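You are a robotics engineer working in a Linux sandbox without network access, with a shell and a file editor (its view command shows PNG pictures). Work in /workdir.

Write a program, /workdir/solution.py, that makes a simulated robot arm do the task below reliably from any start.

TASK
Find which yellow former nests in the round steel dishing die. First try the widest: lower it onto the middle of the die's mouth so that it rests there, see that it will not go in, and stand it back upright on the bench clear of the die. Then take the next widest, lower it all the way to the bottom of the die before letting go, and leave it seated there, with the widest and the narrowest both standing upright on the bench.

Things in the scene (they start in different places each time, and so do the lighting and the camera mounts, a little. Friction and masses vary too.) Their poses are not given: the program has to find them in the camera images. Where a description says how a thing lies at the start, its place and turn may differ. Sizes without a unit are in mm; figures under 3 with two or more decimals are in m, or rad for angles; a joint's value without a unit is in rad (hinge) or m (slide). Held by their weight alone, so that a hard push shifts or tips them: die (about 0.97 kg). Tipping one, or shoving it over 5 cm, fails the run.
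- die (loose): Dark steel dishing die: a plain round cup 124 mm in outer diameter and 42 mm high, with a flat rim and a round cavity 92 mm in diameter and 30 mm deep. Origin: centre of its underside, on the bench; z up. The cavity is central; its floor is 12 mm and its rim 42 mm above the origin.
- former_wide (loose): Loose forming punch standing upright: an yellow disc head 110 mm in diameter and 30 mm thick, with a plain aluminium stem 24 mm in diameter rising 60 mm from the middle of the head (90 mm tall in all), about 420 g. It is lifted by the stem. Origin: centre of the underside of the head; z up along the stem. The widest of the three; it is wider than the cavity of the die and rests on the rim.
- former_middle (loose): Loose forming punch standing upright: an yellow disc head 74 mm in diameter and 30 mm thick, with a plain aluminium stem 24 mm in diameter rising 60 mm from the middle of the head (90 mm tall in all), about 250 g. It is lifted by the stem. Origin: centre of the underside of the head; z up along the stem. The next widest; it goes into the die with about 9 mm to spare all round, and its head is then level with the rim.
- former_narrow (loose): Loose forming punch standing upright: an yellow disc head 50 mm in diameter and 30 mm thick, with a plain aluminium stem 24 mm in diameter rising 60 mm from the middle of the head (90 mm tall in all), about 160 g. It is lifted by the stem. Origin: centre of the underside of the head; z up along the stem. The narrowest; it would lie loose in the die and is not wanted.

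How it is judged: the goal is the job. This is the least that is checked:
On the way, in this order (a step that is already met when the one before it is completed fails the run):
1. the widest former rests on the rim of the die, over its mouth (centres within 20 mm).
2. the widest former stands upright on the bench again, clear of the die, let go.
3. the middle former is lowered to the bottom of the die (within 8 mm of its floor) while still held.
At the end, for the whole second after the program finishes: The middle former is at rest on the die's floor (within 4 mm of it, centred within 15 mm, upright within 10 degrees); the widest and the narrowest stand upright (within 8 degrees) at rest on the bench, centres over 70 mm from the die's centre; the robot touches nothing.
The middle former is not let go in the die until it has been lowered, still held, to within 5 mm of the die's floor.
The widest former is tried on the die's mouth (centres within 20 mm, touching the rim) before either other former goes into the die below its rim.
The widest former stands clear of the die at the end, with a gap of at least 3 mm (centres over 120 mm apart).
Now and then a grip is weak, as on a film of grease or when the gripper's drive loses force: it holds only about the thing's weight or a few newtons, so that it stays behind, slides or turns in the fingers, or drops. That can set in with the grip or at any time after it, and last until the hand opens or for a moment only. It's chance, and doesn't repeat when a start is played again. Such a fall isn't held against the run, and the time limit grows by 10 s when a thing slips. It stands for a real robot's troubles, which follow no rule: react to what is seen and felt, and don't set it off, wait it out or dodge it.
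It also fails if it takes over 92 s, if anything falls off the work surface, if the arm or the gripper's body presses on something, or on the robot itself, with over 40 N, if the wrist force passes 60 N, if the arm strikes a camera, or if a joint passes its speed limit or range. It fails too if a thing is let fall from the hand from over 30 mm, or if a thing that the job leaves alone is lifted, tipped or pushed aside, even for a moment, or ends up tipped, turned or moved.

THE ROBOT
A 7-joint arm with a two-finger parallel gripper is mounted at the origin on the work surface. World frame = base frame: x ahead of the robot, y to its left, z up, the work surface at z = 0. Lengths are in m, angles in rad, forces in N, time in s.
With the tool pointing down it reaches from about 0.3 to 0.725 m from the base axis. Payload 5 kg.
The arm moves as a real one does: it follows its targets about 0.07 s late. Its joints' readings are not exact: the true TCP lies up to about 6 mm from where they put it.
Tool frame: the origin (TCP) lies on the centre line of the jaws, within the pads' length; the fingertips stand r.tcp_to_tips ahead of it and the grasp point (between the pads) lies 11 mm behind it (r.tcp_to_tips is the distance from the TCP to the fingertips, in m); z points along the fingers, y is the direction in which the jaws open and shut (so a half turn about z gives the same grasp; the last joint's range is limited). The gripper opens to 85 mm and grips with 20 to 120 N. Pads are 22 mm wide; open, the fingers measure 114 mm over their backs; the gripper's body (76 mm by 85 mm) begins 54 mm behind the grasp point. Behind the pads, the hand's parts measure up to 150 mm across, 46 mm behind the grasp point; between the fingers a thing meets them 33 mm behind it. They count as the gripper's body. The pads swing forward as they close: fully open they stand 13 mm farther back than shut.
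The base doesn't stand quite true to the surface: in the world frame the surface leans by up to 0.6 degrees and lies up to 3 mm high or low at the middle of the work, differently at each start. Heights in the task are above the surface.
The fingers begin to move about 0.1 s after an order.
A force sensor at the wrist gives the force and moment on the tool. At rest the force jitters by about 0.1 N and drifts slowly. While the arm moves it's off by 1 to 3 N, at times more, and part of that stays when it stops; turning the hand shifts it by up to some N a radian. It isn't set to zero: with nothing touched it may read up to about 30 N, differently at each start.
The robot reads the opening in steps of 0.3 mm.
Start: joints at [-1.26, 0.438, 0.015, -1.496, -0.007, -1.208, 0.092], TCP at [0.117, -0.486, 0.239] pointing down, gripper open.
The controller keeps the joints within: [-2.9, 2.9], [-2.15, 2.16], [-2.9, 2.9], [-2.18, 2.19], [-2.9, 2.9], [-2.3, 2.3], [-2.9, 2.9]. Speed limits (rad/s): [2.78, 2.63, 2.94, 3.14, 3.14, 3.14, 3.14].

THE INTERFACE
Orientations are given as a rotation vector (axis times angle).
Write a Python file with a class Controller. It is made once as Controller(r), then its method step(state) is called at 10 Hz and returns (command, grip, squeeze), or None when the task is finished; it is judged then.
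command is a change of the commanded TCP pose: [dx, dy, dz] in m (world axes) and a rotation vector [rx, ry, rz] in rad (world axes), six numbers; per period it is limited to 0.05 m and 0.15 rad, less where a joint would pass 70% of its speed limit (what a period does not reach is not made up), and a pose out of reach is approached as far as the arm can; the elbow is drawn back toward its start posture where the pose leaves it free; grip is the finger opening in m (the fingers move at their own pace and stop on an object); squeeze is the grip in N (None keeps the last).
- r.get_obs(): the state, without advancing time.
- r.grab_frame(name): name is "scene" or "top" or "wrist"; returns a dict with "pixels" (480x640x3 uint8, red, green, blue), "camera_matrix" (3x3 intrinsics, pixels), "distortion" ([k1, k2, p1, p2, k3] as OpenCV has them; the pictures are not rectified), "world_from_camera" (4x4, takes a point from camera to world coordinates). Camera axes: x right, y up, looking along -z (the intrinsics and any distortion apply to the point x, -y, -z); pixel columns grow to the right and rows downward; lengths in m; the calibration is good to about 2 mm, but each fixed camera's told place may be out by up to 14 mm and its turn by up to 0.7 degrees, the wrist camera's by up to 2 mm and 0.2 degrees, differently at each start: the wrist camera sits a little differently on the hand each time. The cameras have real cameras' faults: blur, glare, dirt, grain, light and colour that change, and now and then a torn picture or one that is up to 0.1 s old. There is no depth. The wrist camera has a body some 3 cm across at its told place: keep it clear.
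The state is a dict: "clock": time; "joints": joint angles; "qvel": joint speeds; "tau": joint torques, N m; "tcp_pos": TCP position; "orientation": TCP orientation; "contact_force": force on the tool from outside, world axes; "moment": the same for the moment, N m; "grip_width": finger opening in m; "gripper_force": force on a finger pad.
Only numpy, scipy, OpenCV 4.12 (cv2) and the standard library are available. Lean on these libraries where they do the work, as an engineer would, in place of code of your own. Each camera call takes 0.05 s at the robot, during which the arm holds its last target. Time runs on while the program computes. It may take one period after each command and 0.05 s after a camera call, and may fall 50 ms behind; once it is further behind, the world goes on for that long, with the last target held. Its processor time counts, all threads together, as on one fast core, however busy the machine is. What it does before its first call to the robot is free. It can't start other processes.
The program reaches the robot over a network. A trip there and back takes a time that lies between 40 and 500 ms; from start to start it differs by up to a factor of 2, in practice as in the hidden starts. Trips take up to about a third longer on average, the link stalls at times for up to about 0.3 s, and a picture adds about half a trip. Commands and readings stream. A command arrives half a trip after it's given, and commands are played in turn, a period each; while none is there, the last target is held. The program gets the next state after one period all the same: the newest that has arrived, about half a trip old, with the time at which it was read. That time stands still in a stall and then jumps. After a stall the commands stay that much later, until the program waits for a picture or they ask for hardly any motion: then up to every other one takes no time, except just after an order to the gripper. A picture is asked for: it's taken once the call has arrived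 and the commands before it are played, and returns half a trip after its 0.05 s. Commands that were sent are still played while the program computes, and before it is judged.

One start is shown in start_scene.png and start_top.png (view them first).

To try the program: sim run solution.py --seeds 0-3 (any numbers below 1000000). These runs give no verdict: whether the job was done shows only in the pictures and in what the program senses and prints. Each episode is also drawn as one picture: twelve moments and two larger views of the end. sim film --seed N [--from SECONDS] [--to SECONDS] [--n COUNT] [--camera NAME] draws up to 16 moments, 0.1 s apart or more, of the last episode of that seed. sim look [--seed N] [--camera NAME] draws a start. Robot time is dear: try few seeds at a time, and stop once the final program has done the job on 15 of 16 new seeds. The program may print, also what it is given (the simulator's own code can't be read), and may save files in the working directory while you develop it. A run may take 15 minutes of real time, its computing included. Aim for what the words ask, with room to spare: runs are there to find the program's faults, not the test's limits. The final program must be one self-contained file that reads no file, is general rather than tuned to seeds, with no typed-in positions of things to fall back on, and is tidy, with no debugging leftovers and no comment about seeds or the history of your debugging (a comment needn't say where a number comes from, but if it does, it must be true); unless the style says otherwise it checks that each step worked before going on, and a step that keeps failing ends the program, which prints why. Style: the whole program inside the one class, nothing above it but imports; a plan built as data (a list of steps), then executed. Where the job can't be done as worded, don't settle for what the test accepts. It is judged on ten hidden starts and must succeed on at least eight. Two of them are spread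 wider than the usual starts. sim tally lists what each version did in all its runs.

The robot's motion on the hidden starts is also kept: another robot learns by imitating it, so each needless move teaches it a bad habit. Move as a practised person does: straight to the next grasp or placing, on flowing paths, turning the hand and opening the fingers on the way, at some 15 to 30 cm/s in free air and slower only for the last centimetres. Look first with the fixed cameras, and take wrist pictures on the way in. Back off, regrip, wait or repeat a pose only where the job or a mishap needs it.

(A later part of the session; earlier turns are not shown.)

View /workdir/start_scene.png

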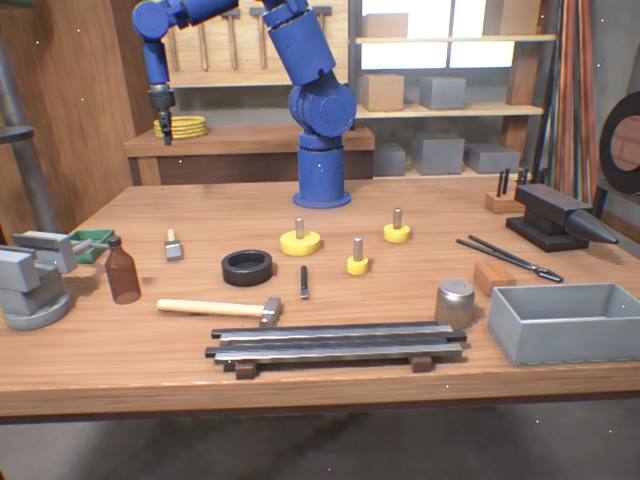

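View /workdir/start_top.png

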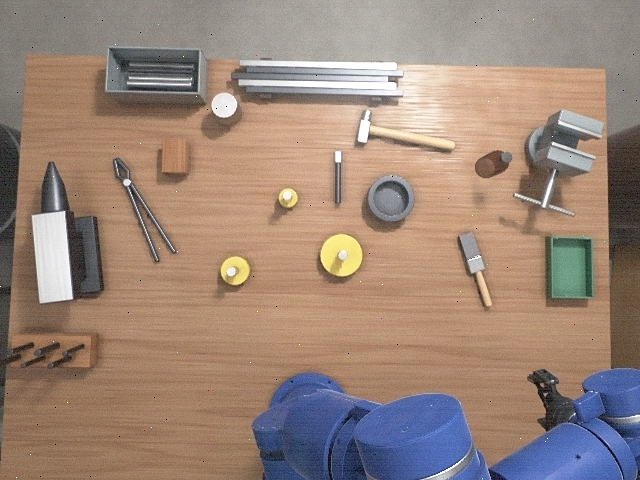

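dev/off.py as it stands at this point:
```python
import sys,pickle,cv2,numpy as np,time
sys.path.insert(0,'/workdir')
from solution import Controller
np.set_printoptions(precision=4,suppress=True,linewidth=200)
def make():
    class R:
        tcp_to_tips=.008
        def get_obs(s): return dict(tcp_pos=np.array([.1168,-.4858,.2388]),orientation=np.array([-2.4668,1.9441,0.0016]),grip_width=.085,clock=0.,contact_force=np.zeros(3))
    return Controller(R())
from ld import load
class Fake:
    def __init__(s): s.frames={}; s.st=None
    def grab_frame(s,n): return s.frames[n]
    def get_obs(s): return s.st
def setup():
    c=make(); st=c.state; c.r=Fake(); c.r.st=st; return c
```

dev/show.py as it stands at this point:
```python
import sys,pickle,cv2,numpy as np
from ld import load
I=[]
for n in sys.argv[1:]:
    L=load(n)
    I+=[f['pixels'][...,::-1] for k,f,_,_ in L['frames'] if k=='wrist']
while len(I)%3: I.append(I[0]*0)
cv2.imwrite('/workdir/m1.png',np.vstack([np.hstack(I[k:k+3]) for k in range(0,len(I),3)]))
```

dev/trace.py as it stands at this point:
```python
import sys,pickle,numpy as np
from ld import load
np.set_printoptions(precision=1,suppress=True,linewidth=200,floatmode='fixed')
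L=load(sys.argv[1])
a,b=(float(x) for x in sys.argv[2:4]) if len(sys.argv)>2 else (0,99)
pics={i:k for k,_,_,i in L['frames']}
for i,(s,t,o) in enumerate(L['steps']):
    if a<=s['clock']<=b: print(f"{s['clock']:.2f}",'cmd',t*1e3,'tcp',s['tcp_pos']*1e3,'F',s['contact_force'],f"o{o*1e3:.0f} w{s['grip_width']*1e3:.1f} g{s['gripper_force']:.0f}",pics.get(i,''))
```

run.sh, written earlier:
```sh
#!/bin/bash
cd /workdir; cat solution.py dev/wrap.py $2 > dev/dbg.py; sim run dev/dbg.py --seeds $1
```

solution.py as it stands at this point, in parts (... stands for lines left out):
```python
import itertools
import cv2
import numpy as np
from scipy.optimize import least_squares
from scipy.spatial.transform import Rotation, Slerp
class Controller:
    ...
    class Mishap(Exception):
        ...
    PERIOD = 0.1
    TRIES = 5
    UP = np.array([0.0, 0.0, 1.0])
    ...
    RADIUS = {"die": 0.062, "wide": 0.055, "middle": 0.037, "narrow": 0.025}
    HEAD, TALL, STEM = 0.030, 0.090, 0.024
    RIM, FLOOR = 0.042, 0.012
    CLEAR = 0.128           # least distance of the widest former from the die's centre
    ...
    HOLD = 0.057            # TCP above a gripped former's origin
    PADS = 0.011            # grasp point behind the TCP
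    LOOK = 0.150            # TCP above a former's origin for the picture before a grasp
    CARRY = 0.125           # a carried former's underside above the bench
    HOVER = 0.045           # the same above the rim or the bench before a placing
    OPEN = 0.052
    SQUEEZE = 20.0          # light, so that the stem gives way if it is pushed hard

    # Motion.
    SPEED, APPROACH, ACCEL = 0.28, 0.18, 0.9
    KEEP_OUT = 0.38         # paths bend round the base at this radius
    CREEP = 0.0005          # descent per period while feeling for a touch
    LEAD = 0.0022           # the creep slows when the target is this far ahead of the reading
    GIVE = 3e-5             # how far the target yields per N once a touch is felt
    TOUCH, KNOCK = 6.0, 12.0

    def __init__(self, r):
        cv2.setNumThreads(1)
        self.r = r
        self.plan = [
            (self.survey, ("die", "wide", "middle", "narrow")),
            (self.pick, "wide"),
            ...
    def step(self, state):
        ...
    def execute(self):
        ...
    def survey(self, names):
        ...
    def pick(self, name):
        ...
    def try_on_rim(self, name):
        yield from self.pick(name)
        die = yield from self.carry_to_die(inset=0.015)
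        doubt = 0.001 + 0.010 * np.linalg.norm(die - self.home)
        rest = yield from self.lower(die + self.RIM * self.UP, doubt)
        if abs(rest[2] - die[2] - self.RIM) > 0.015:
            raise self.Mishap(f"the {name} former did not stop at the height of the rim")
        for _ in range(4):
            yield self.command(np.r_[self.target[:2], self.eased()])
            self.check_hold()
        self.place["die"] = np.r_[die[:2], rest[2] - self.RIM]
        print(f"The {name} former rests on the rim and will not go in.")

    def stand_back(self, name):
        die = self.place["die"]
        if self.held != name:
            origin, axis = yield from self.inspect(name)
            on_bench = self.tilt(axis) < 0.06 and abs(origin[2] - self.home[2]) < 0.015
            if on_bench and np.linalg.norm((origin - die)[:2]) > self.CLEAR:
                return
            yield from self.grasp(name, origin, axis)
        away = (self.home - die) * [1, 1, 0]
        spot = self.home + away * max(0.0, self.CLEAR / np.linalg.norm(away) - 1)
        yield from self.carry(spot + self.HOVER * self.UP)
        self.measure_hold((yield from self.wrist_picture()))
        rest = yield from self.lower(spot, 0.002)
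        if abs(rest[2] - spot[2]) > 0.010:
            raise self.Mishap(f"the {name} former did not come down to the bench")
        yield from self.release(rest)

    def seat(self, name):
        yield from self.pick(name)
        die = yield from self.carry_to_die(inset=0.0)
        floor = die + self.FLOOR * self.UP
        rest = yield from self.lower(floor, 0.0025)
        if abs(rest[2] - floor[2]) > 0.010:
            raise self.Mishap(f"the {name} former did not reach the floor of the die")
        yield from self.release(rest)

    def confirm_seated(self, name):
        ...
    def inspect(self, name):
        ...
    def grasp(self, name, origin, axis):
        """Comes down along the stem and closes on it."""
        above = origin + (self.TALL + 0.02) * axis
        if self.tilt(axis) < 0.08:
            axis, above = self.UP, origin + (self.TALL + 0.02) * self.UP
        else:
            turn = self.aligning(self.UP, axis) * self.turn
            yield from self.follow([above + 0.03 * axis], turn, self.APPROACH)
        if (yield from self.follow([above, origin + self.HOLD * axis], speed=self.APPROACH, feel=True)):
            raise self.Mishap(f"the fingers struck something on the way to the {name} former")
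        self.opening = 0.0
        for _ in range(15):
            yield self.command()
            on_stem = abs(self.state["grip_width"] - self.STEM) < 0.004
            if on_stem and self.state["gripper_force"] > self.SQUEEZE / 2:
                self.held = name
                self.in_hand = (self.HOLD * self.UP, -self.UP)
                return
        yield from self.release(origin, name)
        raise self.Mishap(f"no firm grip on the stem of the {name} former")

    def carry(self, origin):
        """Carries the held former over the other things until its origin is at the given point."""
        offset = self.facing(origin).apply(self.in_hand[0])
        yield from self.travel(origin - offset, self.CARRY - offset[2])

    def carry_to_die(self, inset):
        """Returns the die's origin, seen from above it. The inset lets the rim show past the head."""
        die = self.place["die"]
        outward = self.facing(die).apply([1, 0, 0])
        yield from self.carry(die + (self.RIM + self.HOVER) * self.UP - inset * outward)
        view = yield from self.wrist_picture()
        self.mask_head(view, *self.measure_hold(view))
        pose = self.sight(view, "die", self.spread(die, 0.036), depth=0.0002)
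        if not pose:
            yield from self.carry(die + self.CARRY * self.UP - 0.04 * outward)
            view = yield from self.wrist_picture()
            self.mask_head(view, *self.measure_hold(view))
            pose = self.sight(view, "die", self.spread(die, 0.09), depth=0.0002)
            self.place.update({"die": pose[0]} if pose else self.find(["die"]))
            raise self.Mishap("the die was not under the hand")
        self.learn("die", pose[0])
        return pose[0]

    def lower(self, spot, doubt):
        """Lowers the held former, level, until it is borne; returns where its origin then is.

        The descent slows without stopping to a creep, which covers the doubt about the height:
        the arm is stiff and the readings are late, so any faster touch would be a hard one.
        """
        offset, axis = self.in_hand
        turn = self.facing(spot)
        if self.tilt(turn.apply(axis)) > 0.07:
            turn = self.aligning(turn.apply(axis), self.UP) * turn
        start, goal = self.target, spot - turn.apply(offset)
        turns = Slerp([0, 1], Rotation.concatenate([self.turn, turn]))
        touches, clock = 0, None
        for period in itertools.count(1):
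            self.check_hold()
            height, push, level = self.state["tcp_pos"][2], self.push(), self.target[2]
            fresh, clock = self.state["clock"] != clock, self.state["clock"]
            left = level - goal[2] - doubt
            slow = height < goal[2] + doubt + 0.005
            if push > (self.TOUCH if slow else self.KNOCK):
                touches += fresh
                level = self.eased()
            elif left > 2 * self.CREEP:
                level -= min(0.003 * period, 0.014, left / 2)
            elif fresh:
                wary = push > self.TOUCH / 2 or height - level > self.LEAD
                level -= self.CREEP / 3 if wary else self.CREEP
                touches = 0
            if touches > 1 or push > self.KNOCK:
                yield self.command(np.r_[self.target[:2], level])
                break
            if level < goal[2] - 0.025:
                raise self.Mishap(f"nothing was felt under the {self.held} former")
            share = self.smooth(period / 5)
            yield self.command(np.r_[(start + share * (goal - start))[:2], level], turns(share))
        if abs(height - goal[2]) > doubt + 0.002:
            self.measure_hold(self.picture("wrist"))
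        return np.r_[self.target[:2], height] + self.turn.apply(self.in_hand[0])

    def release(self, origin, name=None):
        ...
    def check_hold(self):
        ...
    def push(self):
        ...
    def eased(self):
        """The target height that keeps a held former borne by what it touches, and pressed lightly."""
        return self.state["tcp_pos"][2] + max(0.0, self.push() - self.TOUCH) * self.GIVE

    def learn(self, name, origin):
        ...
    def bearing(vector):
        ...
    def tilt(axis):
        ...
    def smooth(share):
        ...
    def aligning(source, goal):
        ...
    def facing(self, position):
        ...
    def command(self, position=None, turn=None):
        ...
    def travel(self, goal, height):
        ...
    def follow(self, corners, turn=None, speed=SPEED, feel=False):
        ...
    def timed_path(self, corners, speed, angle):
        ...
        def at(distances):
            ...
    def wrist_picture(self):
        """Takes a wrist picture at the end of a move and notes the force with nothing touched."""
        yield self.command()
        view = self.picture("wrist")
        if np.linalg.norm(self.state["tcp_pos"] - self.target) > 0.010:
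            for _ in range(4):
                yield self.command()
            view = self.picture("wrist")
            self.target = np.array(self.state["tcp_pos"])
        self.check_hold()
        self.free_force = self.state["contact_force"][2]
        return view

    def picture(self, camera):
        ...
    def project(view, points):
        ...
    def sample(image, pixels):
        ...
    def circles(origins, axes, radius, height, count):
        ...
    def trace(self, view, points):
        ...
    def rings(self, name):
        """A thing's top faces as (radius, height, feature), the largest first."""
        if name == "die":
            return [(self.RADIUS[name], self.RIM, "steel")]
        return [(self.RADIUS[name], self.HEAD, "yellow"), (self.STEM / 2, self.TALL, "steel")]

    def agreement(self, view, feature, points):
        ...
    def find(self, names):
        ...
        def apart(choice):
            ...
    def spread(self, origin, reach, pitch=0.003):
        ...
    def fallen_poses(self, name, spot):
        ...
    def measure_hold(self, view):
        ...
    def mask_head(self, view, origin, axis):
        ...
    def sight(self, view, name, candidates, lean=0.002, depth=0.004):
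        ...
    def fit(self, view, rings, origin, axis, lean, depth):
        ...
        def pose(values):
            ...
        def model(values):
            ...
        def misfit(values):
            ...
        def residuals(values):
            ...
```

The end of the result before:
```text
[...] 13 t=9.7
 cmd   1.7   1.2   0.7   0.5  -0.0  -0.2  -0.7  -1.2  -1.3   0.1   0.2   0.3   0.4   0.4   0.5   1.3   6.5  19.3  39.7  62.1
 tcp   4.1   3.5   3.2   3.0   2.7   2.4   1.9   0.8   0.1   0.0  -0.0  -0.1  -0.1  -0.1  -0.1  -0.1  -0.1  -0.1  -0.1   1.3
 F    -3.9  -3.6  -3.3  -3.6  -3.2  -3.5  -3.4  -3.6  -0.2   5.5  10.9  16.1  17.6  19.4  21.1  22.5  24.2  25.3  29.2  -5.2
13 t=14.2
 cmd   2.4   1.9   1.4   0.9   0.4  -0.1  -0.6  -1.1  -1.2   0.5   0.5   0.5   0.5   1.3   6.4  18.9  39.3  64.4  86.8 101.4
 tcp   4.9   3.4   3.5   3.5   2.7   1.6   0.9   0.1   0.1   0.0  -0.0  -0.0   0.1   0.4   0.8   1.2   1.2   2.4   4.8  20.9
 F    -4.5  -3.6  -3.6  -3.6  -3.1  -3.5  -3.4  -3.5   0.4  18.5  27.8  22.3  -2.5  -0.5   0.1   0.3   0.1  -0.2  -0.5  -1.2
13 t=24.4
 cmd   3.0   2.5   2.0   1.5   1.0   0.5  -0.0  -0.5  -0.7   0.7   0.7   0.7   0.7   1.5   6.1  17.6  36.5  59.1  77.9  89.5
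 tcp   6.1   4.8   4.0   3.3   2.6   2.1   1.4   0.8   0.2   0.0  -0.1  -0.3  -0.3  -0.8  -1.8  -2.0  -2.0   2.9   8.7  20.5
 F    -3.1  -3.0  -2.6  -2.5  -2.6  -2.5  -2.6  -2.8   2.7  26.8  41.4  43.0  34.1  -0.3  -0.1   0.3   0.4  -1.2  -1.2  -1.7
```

```bash
cd /workdir/dev; cat > t5.py <<'E'
from off import *
from scipy.spatial.transform import Rotation as R
truth={3:(394.2,-256.9,-4.3),4:(506.8,-230.7,-3.7),9:(542.4,-299,-.1),6:(596,-181,-4.9),8:(412,-330,2.8),7:(557,-157,-.3),10:(412,-330,2.9),12:(493.4,-420.5,-2.5),11:(597.3,-121.7,2.4),13:(504,-310,-3.)}
I=[]
for n,p in truth.items():
    L=load(n);c=setup();F=[x for x in L['frames'] if x[0]=='wrist'];st=F[0][2]
    T=np.eye(4);T[:3,:3]=R.from_rotvec(st['orientation']).as_matrix();T[:3,3]=st['tcp_pos'];c.mount=np.linalg.inv(F[0][1]['world_from_camera'])@T
    c.r.frames={'wrist':F[2][1]};v=c.picture('wrist');c.held='wide';c.in_hand=(c.HOLD*c.UP,-c.UP);c.mask_head(v,*c.measure_hold(v))
    p=np.array(p)/1e3;out=[]
    for dz in(-.005,0,.005):
        o,a,q=c.fit(v,c.rings('die'),c.sight(v,'die',c.spread(p+[0,0,dz],.01),depth=.0002)[0],c.UP,.002,.02);out.append(((o-p)*1e3).round(1));
    print(n,out,round(q,2))
    if n in(12,7,6):
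        im=F[2][1]['pixels'][...,::-1].copy();s=cv2.cvtColor(np.clip(128+v['steel']*600,0,255).astype('u1'),8);s[v['usable']==0]//=2
        for q in c.project(v,c.circles(o[None],a[None],.062,.042,72))[0]: cv2.circle(s,tuple(q.round().astype(int).tolist()),1,(0,0,255))
        I.append(np.vstack([cv2.resize(k[40:280,100:440],None,fx=2,fy=2) for k in(im,s)]))
cv2.imwrite('../m1.png',np.hstack(I))
E
python3 t5.py
```

View /workdir/m1.png

```text
3 [array([ 0.1,  0.2, -1.7]), array([ 0.1,  0.2, -1.7]), array([ 0.1,  0.2, -1.7])] 1.0
4 [array([ 0.1, -0. , -2.1]), array([ 0.1, -0. , -1.8]), array([ 0. , -0. , -1.9])] 1.0
9 [array([ 0.1, -0.2, -3.3]), array([ 0.1, -0.2, -3.2]), array([ 0.1, -0.2, -3.1])] 1.0
6 [array([ 0.3, -0. , -2.6]), array([ 0.3, -0. , -2.5]), array([ 0.3, -0. , -2.4])] 1.0
8 [array([ 0.2,  0.3, -4. ]), array([ 0.2,  0.3, -4. ]), array([ 0.2,  0.3, -3.7])] 1.0
7 [array([-0., -0., -2.]), array([-0., -0., -2.]), array([-0., -0., -2.])] 1.0
10 [array([ 0. ,  0.2, -2.9]), array([ 0. ,  0.2, -2.9]), array([ 0.1,  0.2, -3.1])] 1.0
12 [array([ 0. , -0. , -2.7]), array([ 0.1, -0. , -2.9]), array([ 0. ,  0. , -2.6])] 1.0
11 [array([ 0. , -0. , -2.5]), array([ 0. , -0. , -2.6]), array([ 0. , -0. , -2.5])] 1.0
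13 [array([ 0.1, -0.2, -2.3]), array([ 0. , -0.2, -2.3]), array([ 0.1, -0.2, -2.3])] 1.0
```

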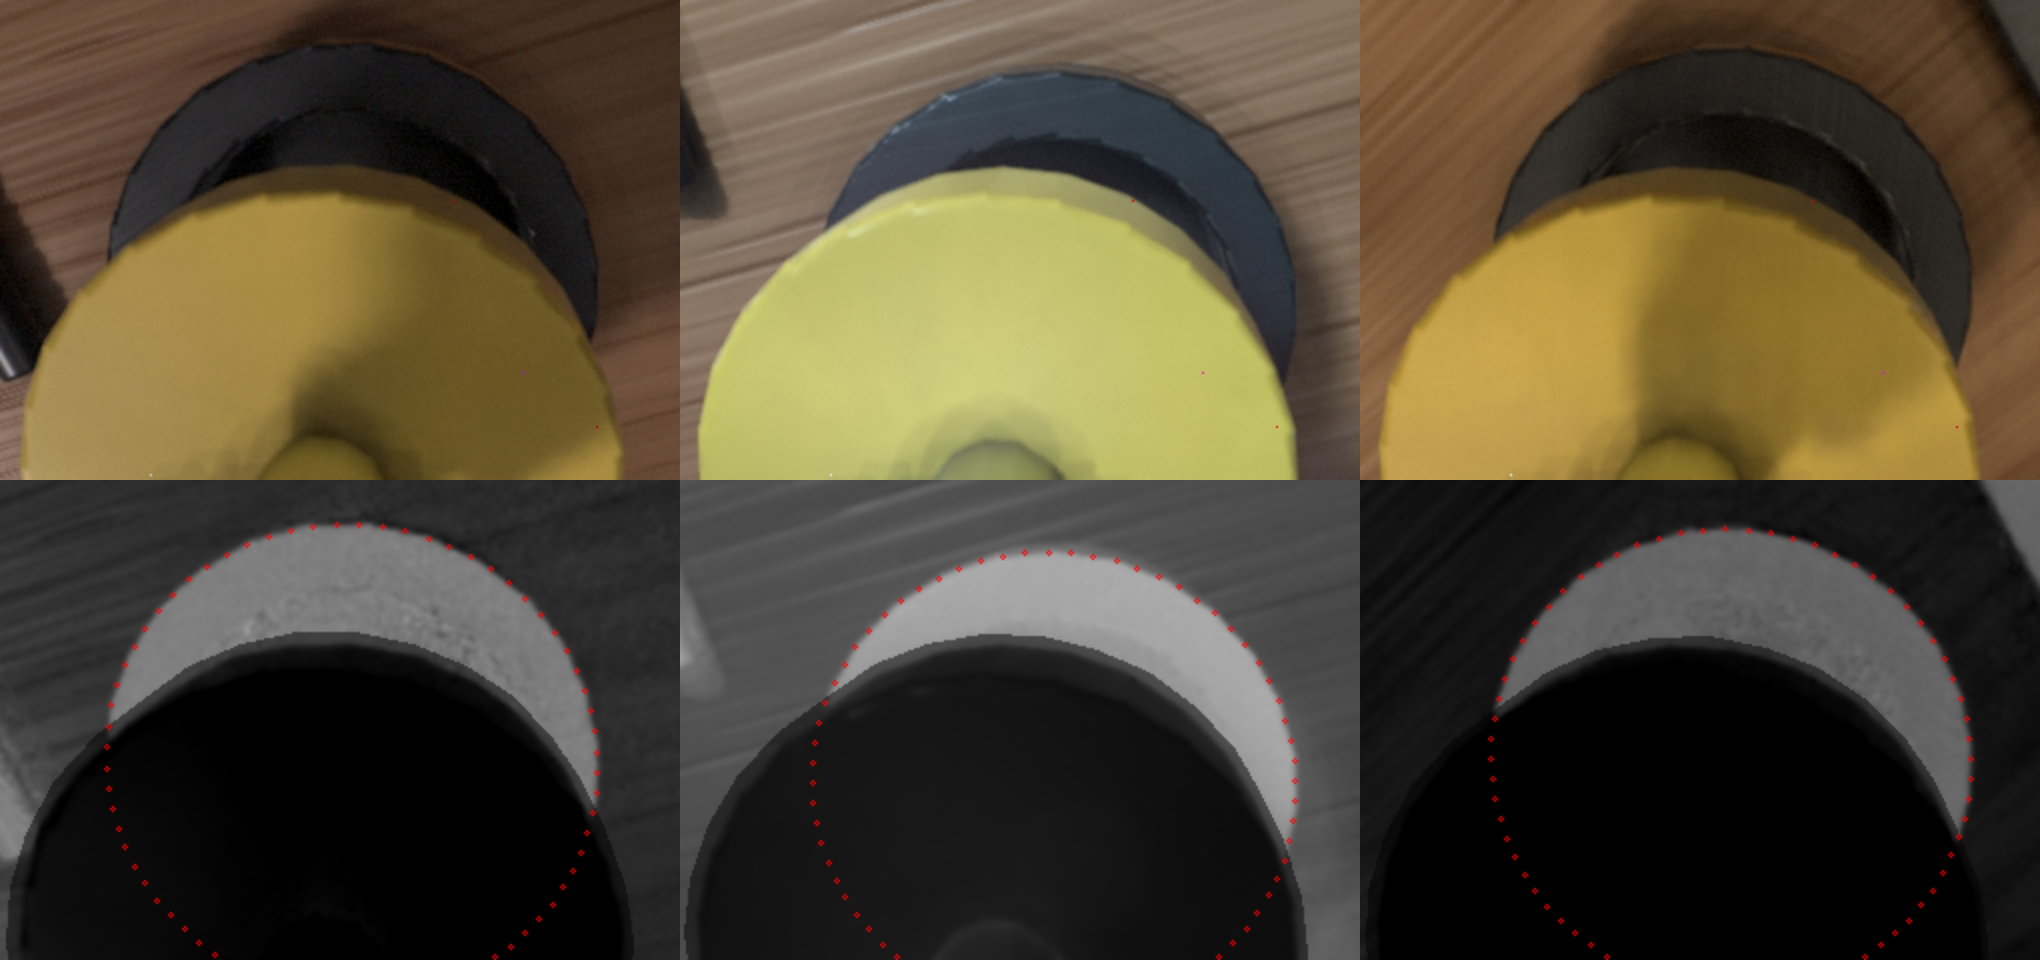

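```bash
cd /workdir; python3 - <<'E'
s=open('solution.py').read()
def rep(a,b):
    global s
    assert a in s,a
    s=s.replace(a,b)
rep('''        die = yield from self.carry_to_die(inset=0.015)
        doubt = 0.001 + 0.010 * np.linalg.norm(die - self.home)
        rest = yield from self.lower(die + self.RIM * self.UP, doubt)
''','''        die = yield from self.carry_to_die(inset=0.015, depth=0.006)
        rest = yield from self.lower(die + self.RIM * self.UP, doubt=0.003)
''')
rep("carry_to_die(inset=0.0)","carry_to_die(inset=0.0, depth=0.0003)")
rep("self.lower(spot, 0.002)","self.lower(spot, doubt=0.002)")
rep("self.lower(floor, 0.0025)","self.lower(floor, doubt=0.002)")
rep('''    def carry_to_die(self, inset):
        """Returns the die's origin, seen from above it. The inset lets the rim show past the head."""
''','''    def carry_to_die(self, inset, depth):
        """Returns the die's origin, seen from above it.

        Stopping short by the inset lets the rim show past the head; depth is the doubt about its height.
        """
''')
rep("self.spread(die, 0.036), depth=0.0002)","self.spread(die, 0.036), depth=depth)")
rep("self.spread(die, 0.09), depth=0.0002)","self.spread(die, 0.09), depth=depth)")
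rep('return [(self.RADIUS[name], self.RIM, "steel")]','return [(self.RADIUS[name] - self.EDGE, self.RIM, "steel")]')
rep('''    CLEAR =''','''    EDGE = 0.0007           # the rim's edge shows this far inside the die's radius
    CLEAR =''')
rep('''        for _ in range(4):
            yield self.command(np.r_[self.target[:2], self.eased()])
            self.check_hold()
''','''        borne = 0
        for _ in range(15):
            yield self.command(np.r_[self.target[:2], self.eased()])
            self.check_hold()
            borne += self.push() > self.TOUCH / 2
            if borne == 4:
                break
        else:
            raise self.Mishap(f"the rim does not bear the {name} former")
''')
rep("max(0.0, self.push() - self.TOUCH) * self.GIVE","(self.push() - self.PRESS) * self.GIVE")
rep("    TOUCH, KNOCK = 6.0, 12.0\n","""    TOUCH = 6.0             # upward force that counts as a touch while creeping
    KNOCK = 12.0            # and at speed
    PRESS = 14.0            # force at which the target neither yields nor presses on
""")
rep('''                wary = push > self.TOUCH / 2 or height - level > self.LEAD
                level -= self.CREEP / 3 if wary else self.CREEP
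''','''                due = abs(level - goal[2] + 0.001) < 0.001
                wary = due or push > self.TOUCH / 2 or height - level > self.LEAD
                level -= self.CREEP / 2 if wary else self.CREEP
''')
rep("CREEP = 0.0005","CREEP = 0.0006")
open('solution.py','w').write(s)
E
cat > dev/lean.py <<'E'
B2=Controller
class Controller(B2):
    done=()
    def lower(s,spot,doubt):
        if s.held not in s.done:
            n=s.held; s.done+=(n,); die=s.place['die']
            d=-die*[1,1,0]/np.linalg.norm(die[:2]); d=Rotation.from_euler('z',0.7).apply(d)
            p=die+d*(0.072 if n=='wide' else 0.028)+[0,0,0.045]
            g=p-s.turn.apply(s.in_hand[0])
            yield from s.follow([np.r_[g[:2],s.target[2]],g],speed=.1)
            s.opening=.085
            for _ in range(12): yield s.command()
            s.held=None; s.place[n]=np.r_[p[:2],die[2]]; s.astray[n]=0
            yield from s.follow([s.target+[0,0,.08]])
            raise s.Mishap('staged')
        return (yield from super().lower(spot,doubt))
E
cat > dev/drop.py <<'E'
B2=Controller
class Controller(B2):
    k=0;done=()
    def step(s,st):
        c=super().step(st)
        if c is None: return c
        if s.held and s.held not in s.done and st['tcp_pos'][2]>.175 and np.linalg.norm(st['tcp_pos'][:2]-s.place[s.held][:2])>.04:
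            s.done+=(s.held,); s.k=3
        if s.k: s.k-=1; return c[0],.03,c[2]
        return c
E
dev/run.sh 21 dev/lean.py; dev/run.sh 22 dev/drop.py; python3 dev/show.py 14
```

View /workdir/m1.png

```text
seed 21: ran (48.03 s, 0.7 s of it while the program computed)
  peaks (forces smoothed over 0.04 s; joint_speed as a share of its limit): {'wrist_N': 43.96, 'joint_speed': 0.42}
  printed:
    log 14
      4.5 fit R55 [513.6 170.8  -0.3] [0.001 0.001] q0.93
        off wide [-11.4 -19.2  -0.3]
      9.3 fit R55 [ 423.  -350.5   85.8] [0.008 0.004] q0.75
        hold [ 2.   0.4 57.7] [ 0.003 -0.009]
      9.3 fit R61 [ 429.8 -356.7    2.6] [0. 0.] q1.00
        off die [-3.8  2.5  3. ]
    12.4 s, try_on_rim: staged
      13.4 fit R55 [ 301.9 -360.5    5.8] [0.014 0.022] q0.92
        off wide [-55.9  -3.3   3.2]
      17.1 fit R55 [ 415.7 -347.9   86.3] [0.013 0.017] q0.72
        hold [-1.2  0.9 60.8] [-0.001 -0.022]
      17.1 fit R61 [ 429.7 -356.8    2. ] [0. 0.] q1.00
        off die [-0.  -0.1 -0.6]
        lower 2.0s doubt 3.0 [0.  0.  0.6]
    The wide former rests on the rim and will not go in.
      22.7 fit R55 [514.3 167.5  46.2] [-0.005  0.017] q0.71
        hold [-1.3  0.9 60.5] [ 0.002 -0.013]
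        lower 1.8s doubt 2.0 [0. 0. 0.]
      26.9 fit R37 [696.8  -2.3  -2.4] [0.001 0.002] q0.82
        off middle [-1.8  1.9 -2.1]
      31.4 fit R37 [ 427.9 -357.2   87.9] [0.012 0.018] q0.61
        hold [ 0.   0.7 57.6] [-0.005 -0.019]
      31.4 fit R61 [ 429.5 -356.9    2.7] [0. 0.] q0.96
        off die [-0.2 -0.2  0.1]
    34.3 s, seat: staged
      35.1 fit R37 [ 413.9 -371.7   32.7] [0.58 0.35] q0.35
    35.1 s, seat: the middle former is not to be seen with its stem up
      36.0 fit R37 [ 465.6 -351.6   42.6] [-0.694 -0.272] q0.46
        off middle [64.1  5.5 39.9]
    40.1 s, seat: no firm grip on the stem of the middle former
      42.0 fit R37 [ 442.  -358.3   40.2] [-0. -0.] q0.31
    42.0 s, seat: the middle former is not to be seen with its stem up
      43.0 fit R37 [ 456.7 -349.1   40.4] [-0.606 -0.308] q0.44
        off middle [-8.9  2.5 -2.2]
    46.6 s, seat: the middle former slipped out of the fingers
    Giving up: seat failed 5 times; the middle former slipped out of the fingers.
seed 21 drawn, picture: /workdir/pics/film_17_21.png
1 run
seed 22: stopped at 30.97 s: the force at the wrist passed 60 N (30.97 s, 0.47 s of it while the program computed)
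  peaks (forces smoothed over 0.04 s; joint_speed as a share of its limit): {'wrist_N': 61.27, 'joint_speed': 0.79}
  printed:
    log 15
      4.4 fit R55 [644.4  92.2  -3.8] [0.001 0.001] q0.88
        off wide [ 4.4 -2.8 -3.8]
    8.6 s, try_on_rim: the wide former slipped out of the fingers
      10.2 fit R55 [ 485.1 -160.7   -2.9] [0.006 0.015] q0.96
        off wide [ 5.9 36.5  0.9]
      13.8 fit R55 [ 426.7 -285.2   82.7] [0.004 0.014] q0.72
        hold [ 1.3  0.7 56.6] [-0.007 -0.013]
      13.8 fit R61 [ 435.6 -292.5   -1.6] [0. 0.] q1.00
        off die [-3.8  0.3  2.2]
        lower 2.5s doubt 3.0 [ 0.  -0.  -0.9]
    The wide former rests on the rim and will not go in.
      19.7 fit R55 [643.7  89.5  41.1] [-0.002  0.015] q0.72
        hold [ 1.2  0.8 56.2] [-0.001 -0.011]
        lower 2.1s doubt 2.0 [ 0.   0.  -0.6]
      24.1 fit R37 [478.5  61.5  -4.6] [0.    0.002] q0.86
        off middle [-0.9 -0.7 -0.8]
    27.3 s, seat: the middle former slipped out of the fingers
      28.4 fit R37 [ 539.  -127.7   18.9] [ 0.504 -0.313] q0.49
        off middle [83.4 27.1 23.4]
seed 22 drawn, picture: /workdir/pics/film_18_22.png
1 run
```

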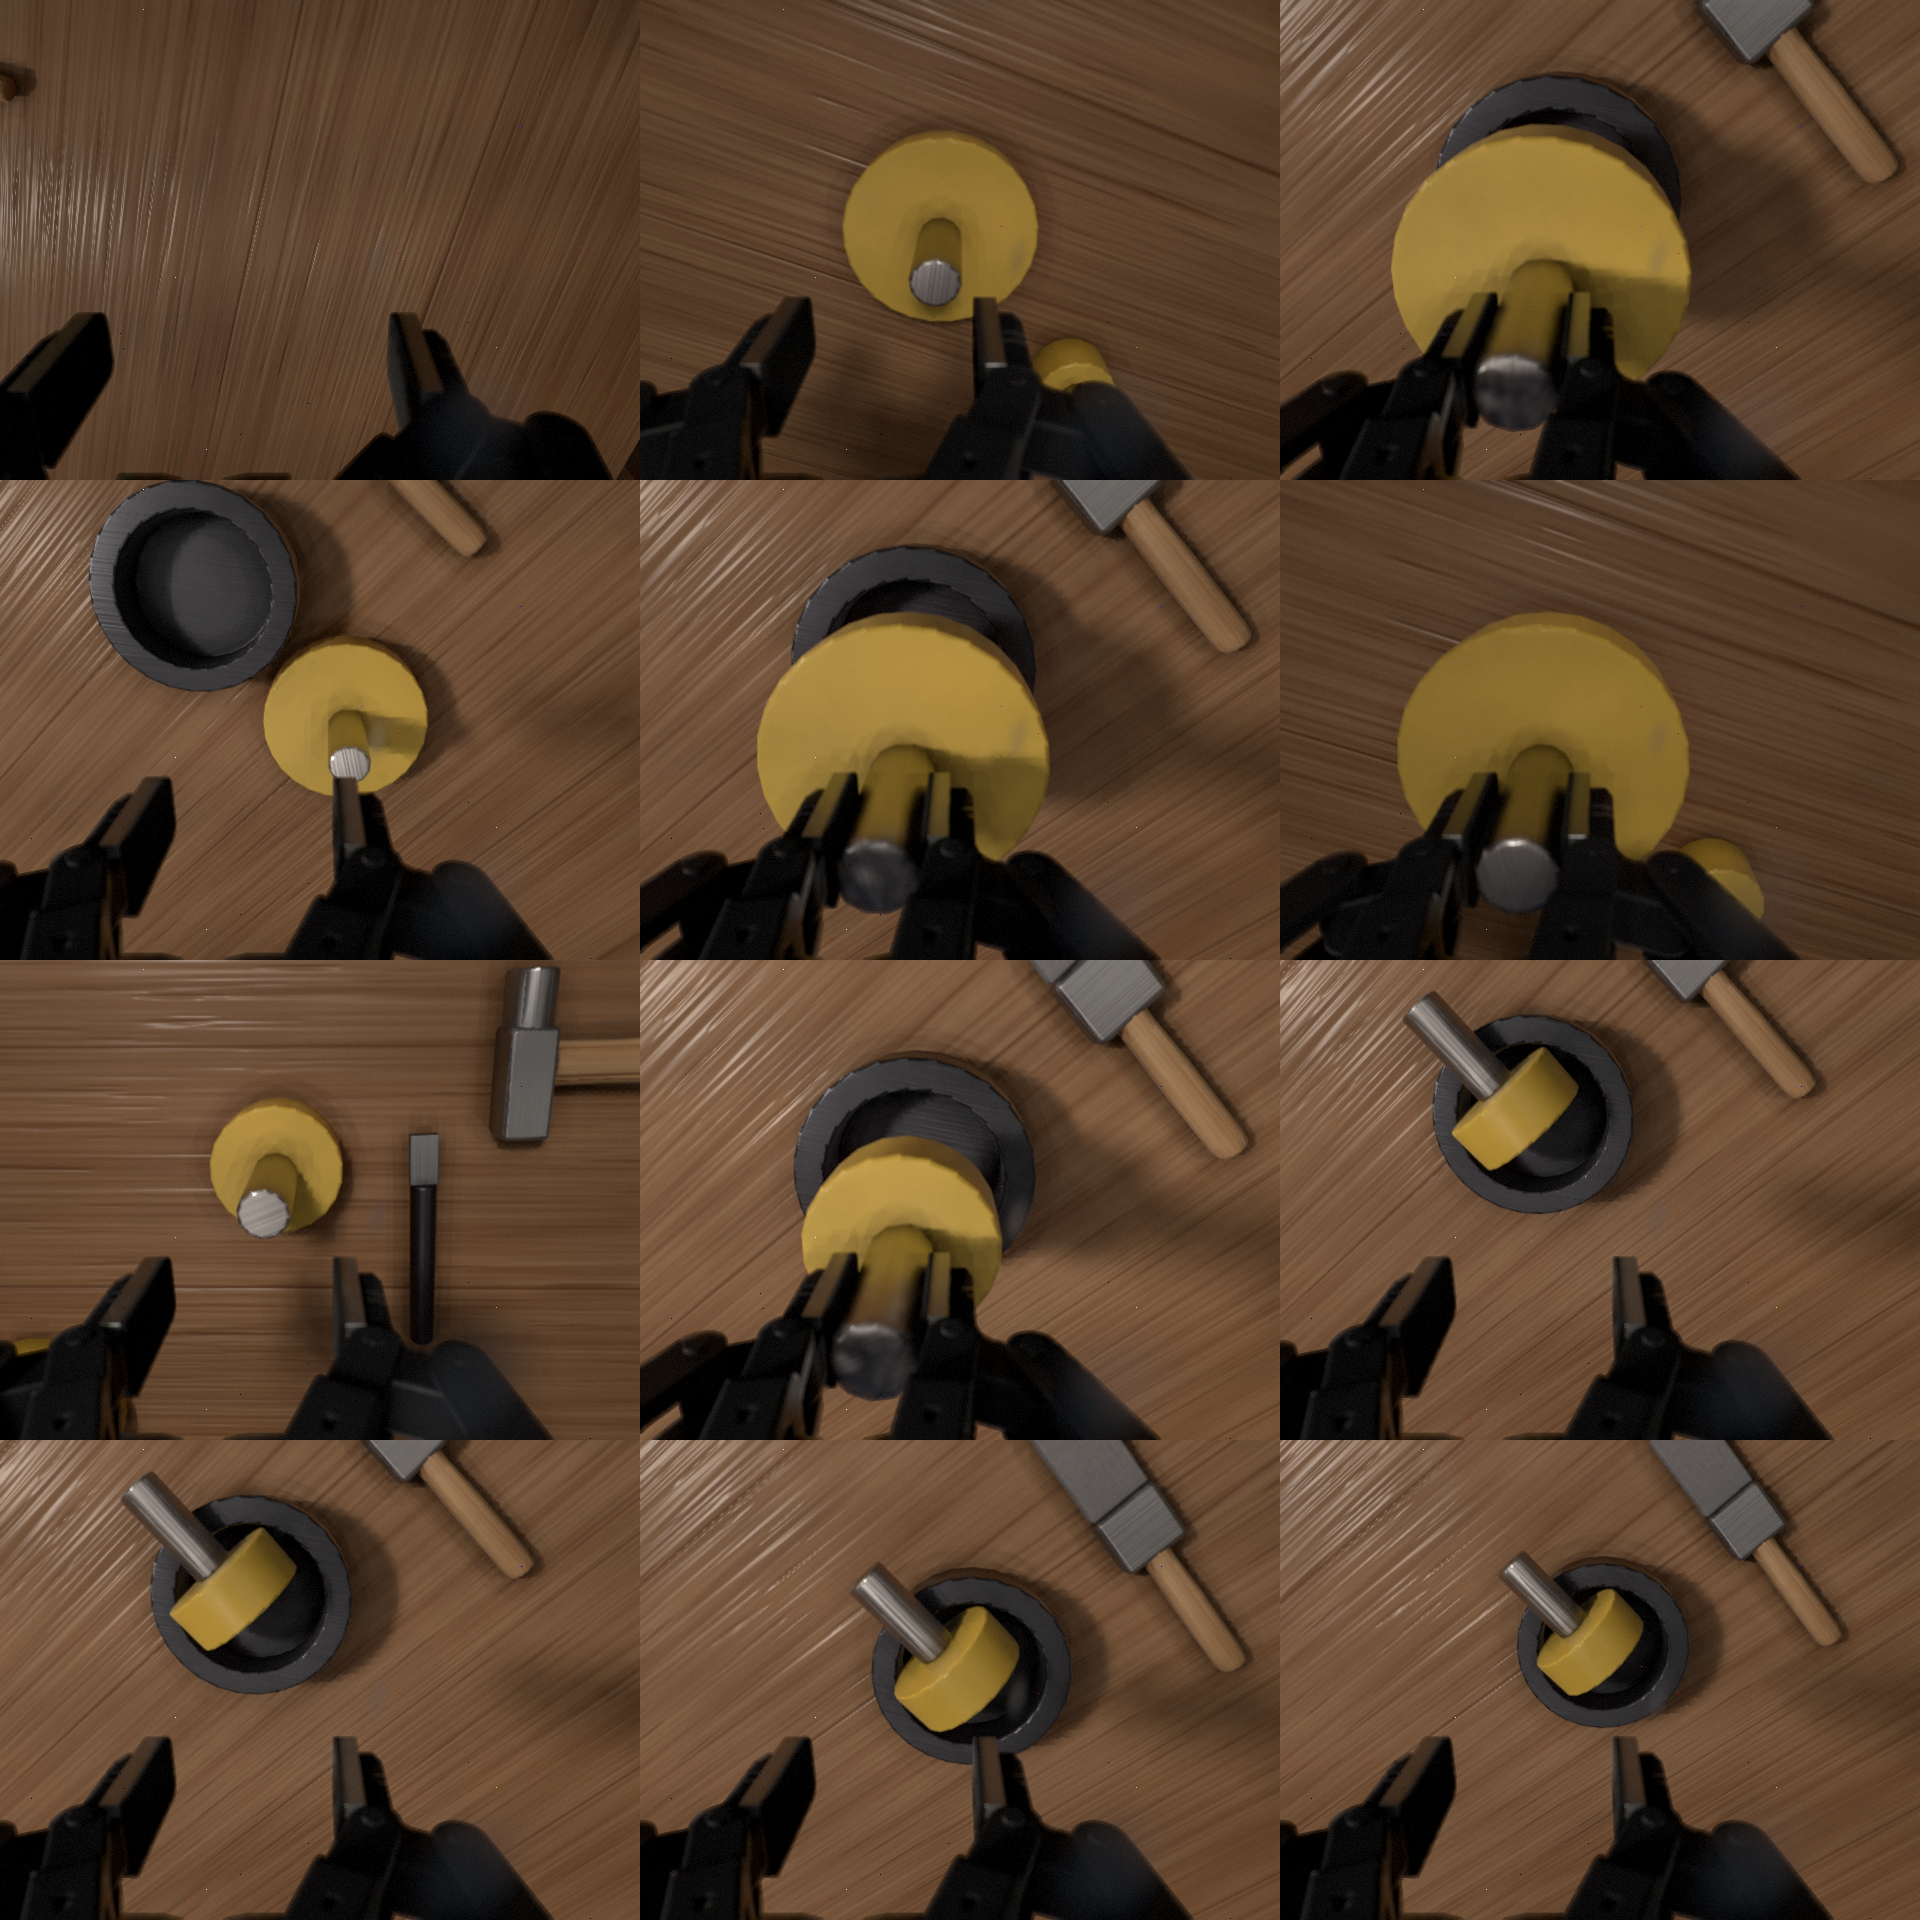

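```bash
cd /workdir; python3 dev/show.py 15; sim film --seed 22 --from 26.4 --to 30.9 --n 16 --camera scene; python3 dev/trace.py 15 26.3 28.5
```

View /workdir/m1.png

```text
picture: /workdir/pics/part_0_22.png
26.38 cmd [466.9 -34.3 182.0] tcp [477.3  38.3 174.9] F [ -0.5  -5.3 -11.8] o0 w23.4 g20 
26.48 cmd [463.6 -61.6 182.0] tcp [474.8  12.9 183.2] F [ -0.6  -7.7 -14.6] o0 w23.4 g20 
26.57 cmd [460.3 -89.0 182.0] tcp [472.4 -16.1 185.2] F [ -2.9  -7.4 -14.1] o0 w23.4 g20 
26.68 cmd [ 456.9 -116.4  182.0] tcp [469.0 -44.6 186.0] F [-0.8 -4.8 -9.3] o0 w24.8 g0 
26.76 cmd [ 453.6 -143.7  182.0] tcp [465.5 -67.7 186.6] F [ -1.8  -5.1 -11.4] o0 w29.9 g0 
26.88 cmd [ 450.3 -171.1  182.0] tcp [461.6 -99.7 187.5] F [ -1.4  -6.1 -10.3] o0 w29.9 g0 
26.97 cmd [ 447.0 -198.5  182.0] tcp [ 459.0 -125.0  187.6] F [-4.9 -4.0 -8.7] o0 w29.3 g0 
27.07 cmd [ 445.0 -214.9  182.0] tcp [ 455.5 -154.8  187.4] F [ -2.1  -7.5 -12.7] o0 w14.1 g0 
27.18 cmd [ 444.2 -221.8  182.0] tcp [ 452.4 -182.4  187.5] F [-2.5 -4.2 -9.1] o0 w0.6 g0 
27.27 cmd [ 444.2 -221.8  182.9] tcp [ 449.0 -207.3  187.3] F [ -1.9  -6.1 -10.6] o52 w0.0 g0 
27.38 cmd [ 444.2 -221.6  188.0] tcp [ 444.8 -222.3  186.9] F [-2.2 -8.2 -9.5] o52 w0.0 g0 
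27.47 cmd [ 444.8 -218.1  199.0] tcp [ 443.5 -224.8  186.1] F [ -2.7  -7.2 -10.9] o52 w0.6 g0 
27.56 cmd [ 447.1 -204.6  208.4] tcp [ 444.0 -221.2  185.4] F [ -3.3  -6.8 -10.3] o52 w13.3 g0 
27.68 cmd [ 450.6 -183.9  210.4] tcp [ 443.5 -216.9  189.4] F [ -2.0  -4.8 -10.8] o52 w30.7 g0 
27.77 cmd [ 453.8 -165.3  207.8] tcp [ 444.8 -213.5  201.1] F [ -2.2  -8.2 -10.4] o52 w45.7 g0 
27.88 cmd [ 455.4 -155.8  201.1] tcp [ 450.7 -201.6  212.5] F [-1.1 -8.2 -9.5] o52 w51.9 g0 
27.98 cmd [ 455.5 -154.8  196.3] tcp [ 454.6 -179.9  215.4] F [ -1.8  -7.4 -11.9] o52 w51.9 g0 
28.07 cmd [ 455.5 -154.8  195.4] tcp [ 456.4 -160.7  210.5] F [-2.3 -3.6 -9.2] o52 w51.9 g0 
28.17 cmd [ 455.5 -154.8  195.4] tcp [ 457.3 -153.0  204.7] F [-2.6 -6.0 -9.9] o52 w51.9 g0 
28.27 cmd [ 456.3 -154.9  195.1] tcp [ 456.8 -152.6  200.4] F [ -2.5  -5.4 -10.5] o52 w51.9 g0 wrist
```

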